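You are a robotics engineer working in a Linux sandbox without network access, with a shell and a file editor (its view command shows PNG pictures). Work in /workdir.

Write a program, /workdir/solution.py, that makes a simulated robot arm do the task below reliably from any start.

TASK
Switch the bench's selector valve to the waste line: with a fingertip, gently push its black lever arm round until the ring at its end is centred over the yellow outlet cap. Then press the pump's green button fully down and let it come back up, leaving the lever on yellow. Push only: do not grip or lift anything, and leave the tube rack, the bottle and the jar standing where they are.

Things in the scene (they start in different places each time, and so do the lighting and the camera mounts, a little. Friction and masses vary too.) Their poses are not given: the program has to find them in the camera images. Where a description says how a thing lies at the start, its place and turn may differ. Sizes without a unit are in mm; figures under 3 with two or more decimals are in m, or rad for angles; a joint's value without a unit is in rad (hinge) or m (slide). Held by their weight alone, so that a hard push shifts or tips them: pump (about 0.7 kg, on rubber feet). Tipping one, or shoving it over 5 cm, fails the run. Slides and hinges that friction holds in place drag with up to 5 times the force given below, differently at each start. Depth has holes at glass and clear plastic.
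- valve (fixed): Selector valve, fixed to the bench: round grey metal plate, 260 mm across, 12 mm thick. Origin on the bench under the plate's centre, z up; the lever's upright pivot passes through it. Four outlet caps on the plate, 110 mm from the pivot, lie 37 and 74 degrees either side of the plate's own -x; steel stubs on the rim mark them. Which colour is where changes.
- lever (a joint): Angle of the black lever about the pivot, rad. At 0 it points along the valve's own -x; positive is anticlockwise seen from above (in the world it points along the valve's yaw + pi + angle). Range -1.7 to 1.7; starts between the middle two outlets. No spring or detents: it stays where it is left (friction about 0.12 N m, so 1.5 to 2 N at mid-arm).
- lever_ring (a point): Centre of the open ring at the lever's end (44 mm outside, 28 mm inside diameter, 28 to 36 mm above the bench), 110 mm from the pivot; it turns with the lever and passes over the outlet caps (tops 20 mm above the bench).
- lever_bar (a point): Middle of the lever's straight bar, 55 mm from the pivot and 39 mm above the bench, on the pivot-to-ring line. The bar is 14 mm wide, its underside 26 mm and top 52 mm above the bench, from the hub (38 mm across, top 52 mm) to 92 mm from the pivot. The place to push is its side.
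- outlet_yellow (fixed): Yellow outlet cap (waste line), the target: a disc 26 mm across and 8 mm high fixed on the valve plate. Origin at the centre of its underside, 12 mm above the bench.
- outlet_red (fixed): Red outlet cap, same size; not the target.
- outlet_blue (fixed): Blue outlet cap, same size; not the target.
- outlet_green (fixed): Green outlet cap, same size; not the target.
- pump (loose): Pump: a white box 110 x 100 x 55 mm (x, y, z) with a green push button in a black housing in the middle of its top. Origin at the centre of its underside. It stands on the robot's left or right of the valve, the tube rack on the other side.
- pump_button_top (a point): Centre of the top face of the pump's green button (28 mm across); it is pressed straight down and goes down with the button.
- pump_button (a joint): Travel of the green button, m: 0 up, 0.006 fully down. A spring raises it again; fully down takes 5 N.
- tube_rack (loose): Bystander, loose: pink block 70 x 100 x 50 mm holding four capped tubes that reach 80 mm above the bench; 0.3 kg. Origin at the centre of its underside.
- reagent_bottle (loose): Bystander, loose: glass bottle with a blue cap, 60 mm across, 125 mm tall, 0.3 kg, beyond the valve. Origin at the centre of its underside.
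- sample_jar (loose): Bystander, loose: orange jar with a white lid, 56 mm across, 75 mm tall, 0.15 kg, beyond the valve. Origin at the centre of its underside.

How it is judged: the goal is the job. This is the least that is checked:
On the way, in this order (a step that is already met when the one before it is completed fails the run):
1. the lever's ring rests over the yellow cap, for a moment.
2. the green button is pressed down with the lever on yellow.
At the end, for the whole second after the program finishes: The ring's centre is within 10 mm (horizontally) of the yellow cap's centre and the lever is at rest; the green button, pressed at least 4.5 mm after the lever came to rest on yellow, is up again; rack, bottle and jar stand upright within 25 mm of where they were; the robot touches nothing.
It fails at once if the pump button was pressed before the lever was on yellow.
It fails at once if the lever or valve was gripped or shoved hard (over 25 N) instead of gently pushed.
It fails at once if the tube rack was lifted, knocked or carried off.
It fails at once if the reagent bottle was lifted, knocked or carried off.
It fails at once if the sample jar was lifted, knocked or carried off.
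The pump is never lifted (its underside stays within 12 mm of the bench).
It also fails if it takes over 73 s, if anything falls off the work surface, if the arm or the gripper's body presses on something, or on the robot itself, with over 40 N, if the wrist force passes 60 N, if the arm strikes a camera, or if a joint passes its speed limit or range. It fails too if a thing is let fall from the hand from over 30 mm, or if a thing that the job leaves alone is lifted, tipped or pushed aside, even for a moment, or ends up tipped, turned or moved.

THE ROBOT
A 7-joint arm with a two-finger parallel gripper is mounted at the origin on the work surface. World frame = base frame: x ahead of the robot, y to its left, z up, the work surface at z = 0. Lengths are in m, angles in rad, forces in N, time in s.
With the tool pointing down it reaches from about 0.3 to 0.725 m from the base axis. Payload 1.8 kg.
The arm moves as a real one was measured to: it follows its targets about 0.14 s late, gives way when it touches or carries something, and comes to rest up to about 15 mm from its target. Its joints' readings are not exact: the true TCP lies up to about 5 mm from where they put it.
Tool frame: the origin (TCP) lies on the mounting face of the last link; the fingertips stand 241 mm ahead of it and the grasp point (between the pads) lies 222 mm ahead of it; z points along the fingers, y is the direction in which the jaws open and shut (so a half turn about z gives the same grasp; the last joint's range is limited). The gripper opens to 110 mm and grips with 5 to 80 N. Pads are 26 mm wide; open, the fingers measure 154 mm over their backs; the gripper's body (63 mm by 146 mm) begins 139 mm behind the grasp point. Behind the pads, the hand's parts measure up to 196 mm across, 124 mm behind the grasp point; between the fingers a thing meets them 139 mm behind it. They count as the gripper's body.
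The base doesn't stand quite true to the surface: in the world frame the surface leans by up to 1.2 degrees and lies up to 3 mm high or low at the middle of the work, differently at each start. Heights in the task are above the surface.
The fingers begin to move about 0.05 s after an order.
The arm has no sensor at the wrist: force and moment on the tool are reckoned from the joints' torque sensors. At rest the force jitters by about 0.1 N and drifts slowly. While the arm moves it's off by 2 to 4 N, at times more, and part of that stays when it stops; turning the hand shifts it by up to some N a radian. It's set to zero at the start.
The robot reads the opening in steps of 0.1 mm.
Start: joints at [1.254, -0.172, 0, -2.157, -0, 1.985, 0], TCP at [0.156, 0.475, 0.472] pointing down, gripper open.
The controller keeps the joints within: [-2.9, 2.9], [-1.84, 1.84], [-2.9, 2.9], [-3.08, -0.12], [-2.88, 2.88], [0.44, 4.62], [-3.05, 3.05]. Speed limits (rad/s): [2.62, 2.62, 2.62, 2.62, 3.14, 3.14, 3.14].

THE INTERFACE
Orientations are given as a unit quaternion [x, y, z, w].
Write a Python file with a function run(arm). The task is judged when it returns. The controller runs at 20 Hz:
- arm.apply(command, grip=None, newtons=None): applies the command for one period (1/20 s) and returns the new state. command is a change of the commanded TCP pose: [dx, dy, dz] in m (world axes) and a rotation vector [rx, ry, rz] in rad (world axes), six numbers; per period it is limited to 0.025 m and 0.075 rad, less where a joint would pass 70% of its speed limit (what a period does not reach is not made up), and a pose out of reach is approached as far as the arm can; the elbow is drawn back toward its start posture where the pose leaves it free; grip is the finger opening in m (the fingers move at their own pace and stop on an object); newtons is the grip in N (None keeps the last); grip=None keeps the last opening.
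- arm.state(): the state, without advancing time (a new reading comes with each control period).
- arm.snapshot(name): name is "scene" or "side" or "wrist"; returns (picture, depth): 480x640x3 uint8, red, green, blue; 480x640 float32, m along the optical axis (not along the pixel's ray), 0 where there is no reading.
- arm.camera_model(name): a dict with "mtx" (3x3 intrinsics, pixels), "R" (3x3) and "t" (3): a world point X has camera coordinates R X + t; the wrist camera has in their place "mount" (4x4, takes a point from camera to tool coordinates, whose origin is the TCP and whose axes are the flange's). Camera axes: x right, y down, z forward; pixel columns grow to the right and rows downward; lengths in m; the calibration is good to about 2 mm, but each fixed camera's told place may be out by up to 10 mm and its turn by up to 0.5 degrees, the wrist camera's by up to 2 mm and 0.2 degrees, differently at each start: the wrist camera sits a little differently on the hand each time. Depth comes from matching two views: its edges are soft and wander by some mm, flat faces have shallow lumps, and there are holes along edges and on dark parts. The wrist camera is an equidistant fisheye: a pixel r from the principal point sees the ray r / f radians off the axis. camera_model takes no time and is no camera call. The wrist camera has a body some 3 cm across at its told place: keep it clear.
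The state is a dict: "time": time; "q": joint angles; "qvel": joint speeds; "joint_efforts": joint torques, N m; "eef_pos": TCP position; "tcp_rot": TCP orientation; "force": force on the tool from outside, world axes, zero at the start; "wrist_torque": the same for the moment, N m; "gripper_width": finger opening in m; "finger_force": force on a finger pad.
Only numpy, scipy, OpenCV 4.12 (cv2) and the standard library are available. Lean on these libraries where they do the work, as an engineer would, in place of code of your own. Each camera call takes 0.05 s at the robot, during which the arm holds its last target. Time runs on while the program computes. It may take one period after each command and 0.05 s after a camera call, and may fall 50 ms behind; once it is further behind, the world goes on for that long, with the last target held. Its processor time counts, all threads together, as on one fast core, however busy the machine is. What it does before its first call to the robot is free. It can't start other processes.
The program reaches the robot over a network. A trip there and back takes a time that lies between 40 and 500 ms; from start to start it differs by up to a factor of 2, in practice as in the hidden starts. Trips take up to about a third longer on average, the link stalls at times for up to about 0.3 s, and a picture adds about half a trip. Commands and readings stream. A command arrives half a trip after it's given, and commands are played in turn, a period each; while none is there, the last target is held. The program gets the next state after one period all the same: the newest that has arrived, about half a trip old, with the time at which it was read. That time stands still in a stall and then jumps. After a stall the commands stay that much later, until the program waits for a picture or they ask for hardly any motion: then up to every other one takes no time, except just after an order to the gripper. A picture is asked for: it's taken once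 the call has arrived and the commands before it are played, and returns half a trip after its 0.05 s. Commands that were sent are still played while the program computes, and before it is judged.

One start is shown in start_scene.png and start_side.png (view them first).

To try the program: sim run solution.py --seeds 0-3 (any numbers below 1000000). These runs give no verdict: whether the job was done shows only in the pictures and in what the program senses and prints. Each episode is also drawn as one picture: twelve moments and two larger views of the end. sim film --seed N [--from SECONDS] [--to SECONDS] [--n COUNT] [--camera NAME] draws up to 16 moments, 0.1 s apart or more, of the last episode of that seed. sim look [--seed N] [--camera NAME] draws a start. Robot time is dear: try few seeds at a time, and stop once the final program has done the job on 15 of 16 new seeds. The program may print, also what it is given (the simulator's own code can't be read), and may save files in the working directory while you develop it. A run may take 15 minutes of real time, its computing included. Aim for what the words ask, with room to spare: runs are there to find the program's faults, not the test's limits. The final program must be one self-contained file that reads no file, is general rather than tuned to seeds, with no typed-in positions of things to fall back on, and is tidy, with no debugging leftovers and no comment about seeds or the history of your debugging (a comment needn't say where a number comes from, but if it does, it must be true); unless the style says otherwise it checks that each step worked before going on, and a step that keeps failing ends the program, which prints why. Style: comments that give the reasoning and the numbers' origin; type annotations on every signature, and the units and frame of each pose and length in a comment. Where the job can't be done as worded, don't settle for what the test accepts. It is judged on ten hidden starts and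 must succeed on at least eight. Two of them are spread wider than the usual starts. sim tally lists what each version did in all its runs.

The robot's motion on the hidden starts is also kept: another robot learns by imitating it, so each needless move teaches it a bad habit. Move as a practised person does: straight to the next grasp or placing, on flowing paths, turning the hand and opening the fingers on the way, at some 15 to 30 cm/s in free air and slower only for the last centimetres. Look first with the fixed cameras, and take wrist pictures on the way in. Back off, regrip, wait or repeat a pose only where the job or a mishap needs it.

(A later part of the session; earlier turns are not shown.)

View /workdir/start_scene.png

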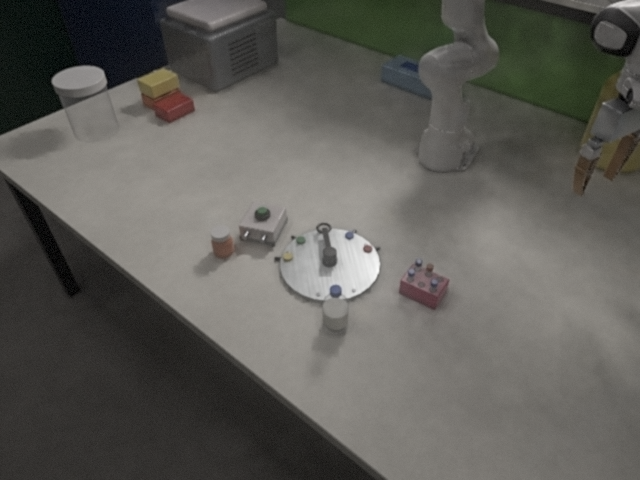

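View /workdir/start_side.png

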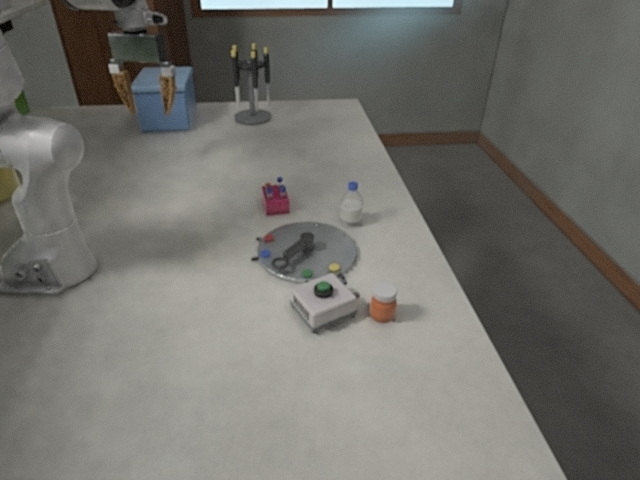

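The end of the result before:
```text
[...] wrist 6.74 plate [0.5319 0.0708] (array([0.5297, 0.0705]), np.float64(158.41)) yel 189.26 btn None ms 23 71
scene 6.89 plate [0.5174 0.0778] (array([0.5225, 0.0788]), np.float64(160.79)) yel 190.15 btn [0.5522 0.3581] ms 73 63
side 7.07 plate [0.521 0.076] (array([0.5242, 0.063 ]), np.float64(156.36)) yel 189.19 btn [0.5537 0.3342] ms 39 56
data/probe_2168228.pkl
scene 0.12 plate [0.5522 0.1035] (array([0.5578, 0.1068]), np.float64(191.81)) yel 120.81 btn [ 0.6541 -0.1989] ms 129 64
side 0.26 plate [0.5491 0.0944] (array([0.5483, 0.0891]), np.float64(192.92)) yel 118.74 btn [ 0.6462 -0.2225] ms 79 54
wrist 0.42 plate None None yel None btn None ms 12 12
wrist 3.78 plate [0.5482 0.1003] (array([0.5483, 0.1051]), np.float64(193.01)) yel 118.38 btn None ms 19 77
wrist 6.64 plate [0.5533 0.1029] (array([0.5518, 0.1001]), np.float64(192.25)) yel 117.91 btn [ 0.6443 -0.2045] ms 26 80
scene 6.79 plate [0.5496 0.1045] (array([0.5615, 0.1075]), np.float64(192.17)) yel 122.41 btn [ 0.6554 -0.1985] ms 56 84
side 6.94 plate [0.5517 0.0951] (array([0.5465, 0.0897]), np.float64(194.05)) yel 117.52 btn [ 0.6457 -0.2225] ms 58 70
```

```bash
cd /workdir; cat > rec.txt <<'E'

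import pickle, time as _t
_run = run
class _Rec:
    def __init__(s, arm): s.a=arm; s.D={'models':{n:arm.camera_model(n) for n in('scene','side','wrist')},'shots':[],'log':[],'notes':[]}
    def camera_model(s,n): return s.a.camera_model(n)
    def state(s): return s.a.state()
    def snapshot(s,n):
        im,d=s.a.snapshot(n); s.D['shots'].append((n,im,d,s.a.state())); return im,d
    def apply(s,c,**k):
        st=s.a.apply(c,**k); s.D['log'].append((np.array(c),st)); return st
def _spy(cls,name,fn):
    f=getattr(cls,name)
    def g(self,*a,**k):
        r=f(self,*a,**k); print('%.2f'%self.hand.arm.state()['time'],name,fn(self,r),'tip',self.hand.tip().round(4),'aim-tip',((self.hand.aim-self.hand.tip())*1e3).round(1)); return r
    setattr(cls,name,g)
_l=lambda j,r:'piv %s lever %.2f yellow %.2f'%(j.lever.pivot.round(4),np.degrees(j.lever.bearing),np.degrees(j.yellow))
_spy(Job,'survey',lambda j,r:'piv %s lever %.1f yellow %.1f btn %s'%(r[1].pivot.round(4),np.degrees(r[1].bearing),np.degrees(r[2]),r[3].round(4)))
_spy(Job,'look_at_lever',_l)
_spy(Job,'look_at_button',lambda j,r:(j.button.round(4),np.round(r,4)))
def run(arm):
    r=_Rec(arm)
    try: _run(r)
    finally:
        n='data/run_%d.pkl'%int(_t.time()*100%1e8); print(n); pickle.dump(r.D,open(n,'wb'))
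E
cat solution.py rec.txt > dev.py; sim run dev.py --seeds 0-1
```

```text
seed 0: ran (15.15 s, 0.23 s of it while the program computed)
  peaks (forces smoothed over 0.04 s; joint_speed as a share of its limit): {'wrist_N': 10.01, 'joint_speed': 0.32}
  printed:
    0.53 survey piv [0.5231 0.0727] lever 159.7 yellow 192.3 btn [0.5534 0.3451] tip [0.1564 0.4751 0.2313] aim-tip [ 0. -0. -0.]
    4.12 look_at_lever piv [0.5286 0.0732] lever 158.19 yellow 189.25 tip [0.4693 0.1269 0.0993] aim-tip [4.4 2.4 3.1]
    6.19 look_at_lever piv [0.5286 0.0732] lever 164.77 yellow 189.25 tip [0.4726 0.1095 0.0351] aim-tip [-11.6 -22.5   1.6]
    7.86 look_at_lever piv [0.5286 0.0732] lever 192.20 yellow 189.25 tip [0.4624 0.0788 0.0343] aim-tip [ -1.1 -21.    1.9]
    10.82 look_at_button (array([0.5609, 0.3524]), array([0.0861, 0.0216])) tip [0.5561 0.3484 0.1414] aim-tip [-2.7 -3.2  1.7]
    Stopped: the wrist camera cannot measure the button's height.
    data/run_21730502.pkl
seed 1: ran (15.39 s, 0.46 s of it while the program computed)
  peaks (forces smoothed over 0.04 s; joint_speed as a share of its limit): {'wrist_N': 6.38, 'joint_speed': 0.37}
  printed:
    0.67 survey piv [0.554  0.0989] lever 193.1 yellow 118.0 btn [ 0.6513 -0.2096] tip [0.1564 0.4751 0.2313] aim-tip [0. 0. 0.]
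    3.98 look_at_lever piv [0.5502 0.1   ] lever 192.30 yellow 117.98 tip [0.4931 0.0474 0.0869] aim-tip [4.7 1.5 2.3]
    6.74 look_at_lever piv [0.5502 0.1   ] lever 131.31 yellow 117.98 tip [0.4931 0.1346 0.033 ] aim-tip [ 5.2 10.8  1.8]
    7.90 look_at_lever piv [0.5502 0.1   ] lever 118.24 yellow 117.98 tip [0.5024 0.1472 0.0329] aim-tip [7.7 8.9 1.8]
    11.11 look_at_button (array([ 0.6534, -0.2053]), array([0.0791, 0.0216])) tip [ 0.6544 -0.207   0.1301] aim-tip [-3.1 -2.6  2. ]
    Stopped: the wrist camera cannot measure the button's height.
    data/run_21730360.pkl
seed 0 drawn, picture: /workdir/pics/film_4_0.png
seed 1 drawn, picture: /workdir/pics/film_4_1.png
2 run
```

```bash
cd /workdir; cat > show.py <<'E'
import sys,pickle,cv2,numpy as np
from scipy.spatial.transform import Rotation as Ro
np.set_printoptions(precision=1,suppress=True,linewidth=160)
D=pickle.load(open(sys.argv[1],'rb'))
W=[s for s in D['shots'] if s[0]=='wrist']
t=[]
for n,im,d,s in W:
    dd=cv2.applyColorMap(np.clip((d-.15)/.2*255,0,255).astype('u1'),cv2.COLORMAP_TURBO);dd[d==0]=0
    t.append(np.vstack([im[40:360,160:540,::-1],dd[40:360,160:540]]))
cv2.imwrite('pics/z.png',np.hstack(t))
if len(sys.argv)>2:
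  p=D['shots'][0][3]['eef_pos']-[0,0,.241]
  for i,(c,s) in enumerate(D['log']):
    p=p+c[:3];R=Ro.from_quat(s['tcp_rot']).as_matrix();tip=s['eef_pos']+R[:,2]*.241
    if s['time']>float(sys.argv[2]) and i%2==0:print('%.2f'%s['time'],p*1e3,tip*1e3,(p-tip)*1e3,'tilt',R[:2,2]*241,'yaw %.1f'%np.degrees(np.arctan2(R[1,0],R[0,0])),s['force'])
E
python3 show.py data/run_21730502.pkl 3.3
```

View /workdir/pics/z.png

```text
3.38 [471.6 131.6 113.9] [444.7 152.  140.3] [ 26.9 -20.4 -26.4] tilt [0.1 2.2] yaw -102.1 [ -3.4 -15.3   0.6]
3.48 [473.4 129.7 105.9] [455.7 139.7 129. ] [ 17.7 -10.  -23.2] tilt [0.7 1.3] yaw -106.5 [ -4.6 -15.2   0.9]
3.58 [473.7 129.4 102.7] [462.5 131.6 118.2] [ 11.2  -2.3 -15.5] tilt [0.6 0.3] yaw -108.1 [ -4.7 -15.8  -0.3]
3.67 [473.7 129.4 102.3] [466.2 126.7 107.4] [ 7.5  2.7 -5. ] tilt [-0.  -0.9] yaw -108.8 [ -5.  -15.2   0.2]
3.77 [473.7 129.4 102.3] [467.2 125.2 100.6] [6.5 4.2 1.7] tilt [-0.9 -1.7] yaw -109.0 [ -4.1 -17.   -0.1]
3.87 [473.7 129.4 102.3] [467.3 125.3  97.7] [6.4 4.1 4.6] tilt [-1.5 -2.2] yaw -109.1 [ -4.8 -17.4   0.6]
4.17 [473.7 129.4 102.3] [469.5 126.9  99.5] [4.2 2.4 2.8] tilt [-0.5 -2.1] yaw -109.1 [ -5.  -15.3  -0.5]
4.27 [474.3 129.6 101.1] [469.7 126.8  99.6] [4.6 2.8 1.5] tilt [-0.4 -2.1] yaw -109.1 [ -4.2 -15.7  -0.7]
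4.36 [476.5 130.4  95.5] [469.7 126.7  99.6] [ 6.8  3.7 -4. ] tilt [-0.4 -2.1] yaw -109.1 [ -4.7 -15.8  -1.6]
4.46 [479.8 131.6  84.5] [469.8 126.7  99.5] [  9.9   4.9 -15. ] tilt [-0.3 -2.1] yaw -109.1 [ -4.5 -16.1  -0.8]
4.55 [482.4 132.4  71. ] [471.1 127.2  98. ] [ 11.3   5.2 -27. ] tilt [ 0.2 -1.9] yaw -109.2 [ -5.2 -16.5   1. ]
4.67 [483.7 132.5  58.8] [474.6 128.6  90.7] [  9.1   3.8 -31.9] tilt [ 1.3 -1.4] yaw -109.4 [ -5.8 -15.7   0.3]
4.77 [483.9 131.3  48.8] [477.6 129.6  79.3] [  6.3   1.6 -30.4] tilt [ 1.5 -1.5] yaw -109.7 [ -4.8 -16.6   0.8]
4.87 [482.8 127.9  42.6] [479.5 129.8  65.6] [  3.3  -1.9 -23. ] tilt [ 0.9 -1.9] yaw -109.9 [ -5.3 -17.2   0.1]
4.96 [481.1 123.5  40.7] [480.5 129.   53.7] [  0.6  -5.5 -13. ] tilt [ 0.1 -2.4] yaw -110.1 [ -5.7 -15.9  -0.9]
5.07 [479.6 119.9  40.4] [481.  126.2  43.3] [-1.4 -6.3 -2.9] tilt [-1.  -3.2] yaw -110.4 [ -3.6 -16.1   0.2]
5.17 [477.1 116.   40.3] [481.  122.5  38.6] [-3.9 -6.5  1.7] tilt [-1.7 -3.7] yaw -110.8 [ -5.6 -16.8   1.4]
5.26 [473.6 110.4  40.2] [480.7 119.3  37.5] [-7.1 -8.8  2.7] tilt [-2.  -3.7] yaw -111.0 [ -4.5 -16.4   1.1]
5.37 [470.4 104.3  40. ] [480.3 115.9  36.3] [ -9.9 -11.6   3.7] tilt [-2.2 -3.7] yaw -108.6 [ -4.3 -14.1   1.5]
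5.46 [467.8  97.9  39.9] [479.5 113.   34.9] [-11.7 -15.2   5. ] tilt [-2.3 -3.3] yaw -104.8 [-3.7 -9.2  1.4]
5.56 [466.1  92.1  39.8] [478.9 114.1  34.9] [-12.8 -22.    4.8] tilt [-1.3 -1.9] yaw -99.6 [-2.4 -9.1 -0.3]
5.66 [465.5  89.7  39.7] [477.8 114.9  35.1] [-12.3 -25.2   4.6] tilt [-0.3 -0.6] yaw -94.1 [ 0.3 -8.5 -0.8]
5.77 [465.5  89.5  39.7] [475.8 113.9  35.2] [-10.4 -24.4   4.6] tilt [0.1 0.3] yaw -89.1 [-0.9 -5.7 -1.1]
5.87 [465.5  89.5  39.7] [474.  111.6  35.1] [ -8.5 -22.    4.6] tilt [-0.2  0.5] yaw -86.7 [ 1.8 -6.1 -0.7]
5.96 [465.5  89.5  39.7] [473.  110.   35.1] [ -7.6 -20.5   4.6] tilt [-0.3  0.6] yaw -85.7 [ 1.2 -8.6 -1.4]
6.24 [465.5  89.5  39.7] [472.6 109.5  35.1] [ -7.2 -20.    4.6] tilt [-0.3  0.7] yaw -85.1 [ 1.1 -6.4 -2.4]
6.33 [465.3  88.5  39.7] [472.6 109.5  35.1] [ -7.4 -21.1   4.6] tilt [-0.3  0.7] yaw -85.1 [ 1.4 -6.3 -2.3]
6.43 [464.8  85.9  39.6] [472.6 109.5  35.1] [ -7.8 -23.7   4.6] tilt [-0.4  0.7] yaw -84.9 [ 1.2 -6.3 -1.6]
6.53 [464.5  82.9  39.6] [472.3 109.4  35. ] [ -7.9 -26.4   4.6] tilt [-0.4  0.8] yaw -83.9 [ 0.5 -6.6 -1. ]
6.63 [464.2  80.   39.5] [471.5 108.3  35. ] [ -7.3 -28.4   4.6] tilt [-0.6  0.8] yaw -82.2 [-0.5 -5.1  0.4]
6.74 [464.1  77.   39.5] [470.2 106.   34.9] [ -6.1 -29.    4.6] tilt [-0.9  0.8] yaw -79.9 [-2.1 -4.8  0.4]
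6.83 [464.1  74.   39.4] [468.8 103.4  34.8] [ -4.7 -29.4   4.6] tilt [-1.2  0.8] yaw -77.7 [-1.2 -5.2 -1. ]
6.93 [464.2  71.1  39.4] [467.4 100.2  34.7] [ -3.2 -29.1   4.6] tilt [-1.5  0.9] yaw -75.3 [-1.3 -4.9  1.6]
7.04 [464.5  68.1  39.3] [466.1  96.5  34.6] [ -1.6 -28.4   4.7] tilt [-1.8  0.9] yaw -72.6 [-2.1 -6.   1.5]
7.13 [464.9  65.2  39.3] [465.1  93.5  34.5] [ -0.3 -28.3   4.7] tilt [-2.1  0.9] yaw -70.4 [-2.1 -4.1  3. ]
7.23 [465.4  62.3  39.2] [464.2  90.2  34.5] [  1.2 -27.9   4.7] tilt [-2.5  0.9] yaw -67.9 [-0.6 -4.2  0.8]
7.34 [465.7  60.5  39.2] [463.3  86.6  34.4] [  2.4 -26.    4.8] tilt [-3.1  0.8] yaw -65.3 [-2.5 -6.4  1.8]
7.43 [465.8  60.3  39.2] [462.8  83.5  34.4] [  3.  -23.3   4.8] tilt [-3.5  0.8] yaw -63.2 [-1.  -7.2  1.5]
7.53 [465.8  60.3  39.2] [462.5  80.7  34.3] [  3.3 -20.5   4.9] tilt [-3.9  0.8] yaw -61.7 [-0.  -4.6  2.9]
7.64 [465.8  60.3  39.2] [462.5  79.1  34.3] [  3.3 -18.8   4.9] tilt [-4.   0.8] yaw -61.0 [-0.3 -4.4  1.8]
7.92 [465.8  60.3  39.2] [462.4  78.8  34.3] [  3.3 -18.5   4.9] tilt [-4.1  0.8] yaw -60.7 [ 0.4 -4.4  1.7]
8.02 [465.   61.6  39.3] [462.4  78.8  34.3] [  2.6 -17.2   5. ] tilt [-4.1  0.8] yaw -60.7 [ 0.3 -4.7  1.8]
8.11 [462.2  66.6  40.4] [462.4  78.9  34.3] [ -0.2 -12.3   6.1] tilt [-4.1  0.9] yaw -60.7 [ 0.8 -5.1  1.7]
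8.22 [457.7  74.5  45.2] [462.2  79.1  34.3] [-4.6 -4.6 10.9] tilt [-4.1  0.9] yaw -60.6 [ 1.7 -8.   1. ]
8.31 [454.1  80.8  54.2] [462.   79.7  34.6] [-7.9  1.1 19.7] tilt [-4.   0.9] yaw -60.6 [  2.5 -12.1  -0.3]
8.42 [452.1  84.2  65.4] [462.2  81.2  36.7] [-10.1   3.   28.7] tilt [-3.2  1.2] yaw -60.4 [  1.8 -15.2  -1.8]
8.51 [451.3  85.7  77.3] [461.5  84.1  41.9] [-10.2   1.6  35.4] tilt [-2.9  1.5] yaw -60.1 [  4.6 -13.7  -3.1]
8.61 [451.3  86.6  90.2] [459.2  87.6  51.2] [-7.9 -1.  39. ] tilt [-3.   1.8] yaw -59.7 [  3.1 -15.8  -3.5]
8.72 [453.1  90.9 106.6] [456.5  90.3  64.4] [-3.5  0.6 42.2] tilt [-2.8  2.3] yaw -59.6 [  4.2 -15.3  -2.8]
8.82 [458.  103.  125.1] [454.3  91.9  78.4] [ 3.7 11.1 46.7] tilt [-2.6  2.7] yaw -59.5 [  1.5 -13.4  -3.1]
8.91 [466.1 122.7 141.5] [454.   94.7  93.3] [12.1 28.  48.2] tilt [-2.5  2.9] yaw -59.6 [  3.  -16.8  -2.4]
9.01 [475.6 146.  153.4] [457.  102.3 112.1] [18.6 43.7 41.3] tilt [-1.9  2.9] yaw -59.7 [ -0.  -17.8  -2.5]
9.12 [485.7 170.7 161.8] [464.4 117.8 132.8] [21.3 52.9 29. ] tilt [-0.2  2.6] yaw -59.7 [  2.9 -16.8  -0.6]
9.21 [496.  196.1 167.5] [470.9 136.1 148.5] [25.1 60.  19. ] tilt [1.8 2.5] yaw -59.7 [  2.  -16.3  -1.2]
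9.31 [506.5 221.7 171.2] [477.8 159.8 162.5] [28.7 62.   8.6] tilt [3.6 2.7] yaw -59.7 [  1.4 -17.   -0.9]
9.41 [517.  247.6 172.9] [485.3 185.7 171.6] [31.7 61.9  1.2] tilt [4.4 3.3] yaw -59.6 [  0.5 -16.9  -0.3]
9.45 [527.6 273.5 172.7] [488.8 196.8 174. ] [38.8 76.7 -1.4] tilt [4.5 3.6] yaw -59.6 [  2.6 -16.6   0.2]
9.62 [537.9 298.8 170.4] [504.4 240.4 177.2] [33.5 58.3 -6.8] tilt [3.5 4.7] yaw -59.6 [  3.7 -16.   -0.8]
9.72 [546.8 320.4 165.9] [514.3 264.  175.5] [32.5 56.4 -9.6] tilt [2.7 4.8] yaw -59.6 [  2.6 -16.1  -1.3]
9.81 [553.1 336.  159.8] [523.5 285.2 172.9] [ 29.6  50.8 -13.1] tilt [2.  4.7] yaw -59.6 [  3.7 -16.8   1.2]
9.92 [556.7 344.7 152.7] [533.8 309.3 168.2] [ 22.8  35.3 -15.5] tilt [1.5 4.7] yaw -59.6 [  3.3 -16.1   2.2]
10.02 [557.7 347.3 147.7] [541.8 328.3 161.6] [ 15.9  19.  -14. ] tilt [0.9 4.8] yaw -59.5 [  1.1 -14.7  -0.5]
10.12 [557.9 347.6 146.2] [547.5 341.6 153.2] [10.4  5.9 -7. ] tilt [0.1 4.9] yaw -59.5 [  4.5 -13.7  -0.8]
10.20 [557.9 347.6 146.2] [549.8 347.5 146.2] [ 8.   0.1 -0. ] tilt [-1.1  4.6] yaw -59.5 [  1.6 -15.5  -1.7]
10.50 [557.9 347.6 146.2] [554.5 348.3 140. ] [ 3.4 -0.7  6.2] tilt [-1.9  4.1] yaw -59.7 [  1.7 -13.2  -0.8]
10.61 [557.9 347.6 146.2] [555.6 348.4 141.1] [ 2.2 -0.8  5.1] tilt [-1.4  4.3] yaw -59.8 [  2.2 -14.2  -0.5]
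10.88 [557.9 347.6 146.1] [556.1 348.4 141.4] [ 1.8 -0.8  4.7] tilt [-0.9  3.8] yaw -59.7 [  1.8 -14.2   0.3]
10.97 [558.2 347.9 144.9] [556.1 348.5 141.4] [ 2.2 -0.5  3.5] tilt [-0.9  3.7] yaw -59.7 [  2.1 -14.2  -0.3]
11.08 [559.7 349.1 139.2] [556.2 348.3 141.3] [ 3.5  0.9 -2.1] tilt [-0.8  3.6] yaw -59.7 [  1.7 -14.4  -1. ]
11.18 [561.5 350.6 128.8] [556.3 347.9 141.1] [  5.2   2.7 -12.3] tilt [-0.7  3.3] yaw -59.7 [  1.3 -14.8  -0.7]
11.28 [562.4 351.4 117. ] [555.9 347.5 139.1] [  6.5   3.9 -22.1] tilt [-1.2  2.7] yaw -59.7 [ -0.1 -15.2  -0.5]
11.38 [562.6 351.5 106.1] [556.  347.7 133.2] [  6.6   3.9 -27.1] tilt [-1.9  2.1] yaw -59.7 [  2.  -15.    2.1]
11.47 [562.6 351.6  99.4] [557.6 349.1 123.4] [  5.    2.5 -24.1] tilt [-2.1  2. ] yaw -59.7 [  2.5 -14.4  -0.5]
11.58 [562.6 351.6  95.9] [559.6 350.6 110.6] [  3.    1.  -14.7] tilt [-2.5  1.9] yaw -59.7 [  3.4 -14.2   0.2]
11.68 [562.6 351.6  92.9] [560.7 351.3 100. ] [ 1.9  0.3 -7.1] tilt [-3.   1.6] yaw -59.7 [  3.7 -15.    0.3]
11.78 [562.6 351.6  89.9] [561.3 351.5  93.3] [ 1.3  0.1 -3.4] tilt [-3.3  1.3] yaw -59.7 [  4.2 -14.6  -0.5]
11.88 [562.6 351.6  86.9] [561.8 351.5  90.3] [ 0.8  0.  -3.4] tilt [-3.3  1.1] yaw -59.8 [  3.9 -14.7  -0.6]
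11.98 [562.6 351.6  83.9] [562.2 351.5  88.8] [ 0.4  0.1 -4.9] tilt [-2.9  1. ] yaw -59.8 [  4.1 -15.   -0.1]
12.07 [562.6 351.6  80.9] [562.4 351.4  87.7] [ 0.3  0.2 -6.8] tilt [-2.6  1. ] yaw -59.7 [  3.7 -14.8  -0.1]
12.18 [562.6 351.6  78.1] [562.4 351.3  86.1] [ 0.2  0.3 -8. ] tilt [-2.3  0.9] yaw -59.7 [  2.6 -14.8   0.9]
12.28 [562.6 351.6  76.9] [562.4 351.3  84.9] [ 0.2  0.3 -8. ] tilt [-2.   0.8] yaw -59.7 [  1.3 -14.    3. ]
12.38 [562.6 351.6  76.8] [562.4 351.3  83.9] [ 0.2  0.2 -7.1] tilt [-1.7  0.7] yaw -59.7 [  1.1 -13.6   5. ]
12.67 [562.6 351.6  76.9] [562.5 351.3  83.2] [ 0.2  0.3 -6.3] tilt [-1.4  0.3] yaw -59.7 [  2.3 -13.8   4.2]
12.76 [562.8 351.4  78.2] [562.5 351.3  83.2] [ 0.3  0.1 -5. ] tilt [-1.4  0.3] yaw -59.7 [  2.4 -13.5   4.3]
12.85 [563.4 351.   84.2] [562.5 351.3  83.2] [ 0.9 -0.2  1. ] tilt [-1.3  0.2] yaw -59.6 [  2.5 -13.5   4.3]
12.96 [563.9 350.7  94.8] [562.5 351.2  83.2] [ 1.4 -0.5 11.6] tilt [-1.3  0.1] yaw -59.6 [  2.6 -13.7   4.4]
13.06 [564.1 350.6 106.7] [562.8 351.3  83.6] [ 1.3 -0.8 23.1] tilt [-1.   0.2] yaw -59.6 [  2.3 -14.1   3.6]
13.16 [564.2 350.5 118.7] [563.4 351.2  86.8] [ 0.8 -0.7 31.9] tilt [-0.8  0.1] yaw -59.7 [  2.2 -13.7  -0.7]
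13.27 [564.2 350.5 130.7] [565.4 350.7  94.6] [-1.2 -0.2 36.1] tilt [-0.1  0. ] yaw -59.8 [  1.8 -16.5  -3.8]
13.36 [564.2 350.5 142.7] [567.  349.9 104.3] [-2.8  0.7 38.5] tilt [ 0.2 -0.2] yaw -59.9 [  2.4 -14.8  -1.7]
13.46 [564.2 350.5 154.2] [568.1 349.2 116.9] [-3.9  1.3 37.2] tilt [ 0.6 -0.4] yaw -59.9 [  1.5 -14.5  -2.6]
13.57 [564.2 350.5 162. ] [568.5 348.9 131.5] [-4.3  1.6 30.5] tilt [ 1.  -0.6] yaw -59.9 [  2.3 -16.2  -1.9]
13.67 [564.2 350.5 164.6] [568.5 348.9 144.1] [-4.3  1.7 20.5] tilt [ 1.3 -0.8] yaw -59.9 [  3.3 -13.3  -1.2]
13.76 [564.2 350.5 164.8] [568.5 348.9 153.2] [-4.3  1.6 11.5] tilt [ 1.8 -0.8] yaw -59.9 [  3.7 -14.3  -2.7]
```

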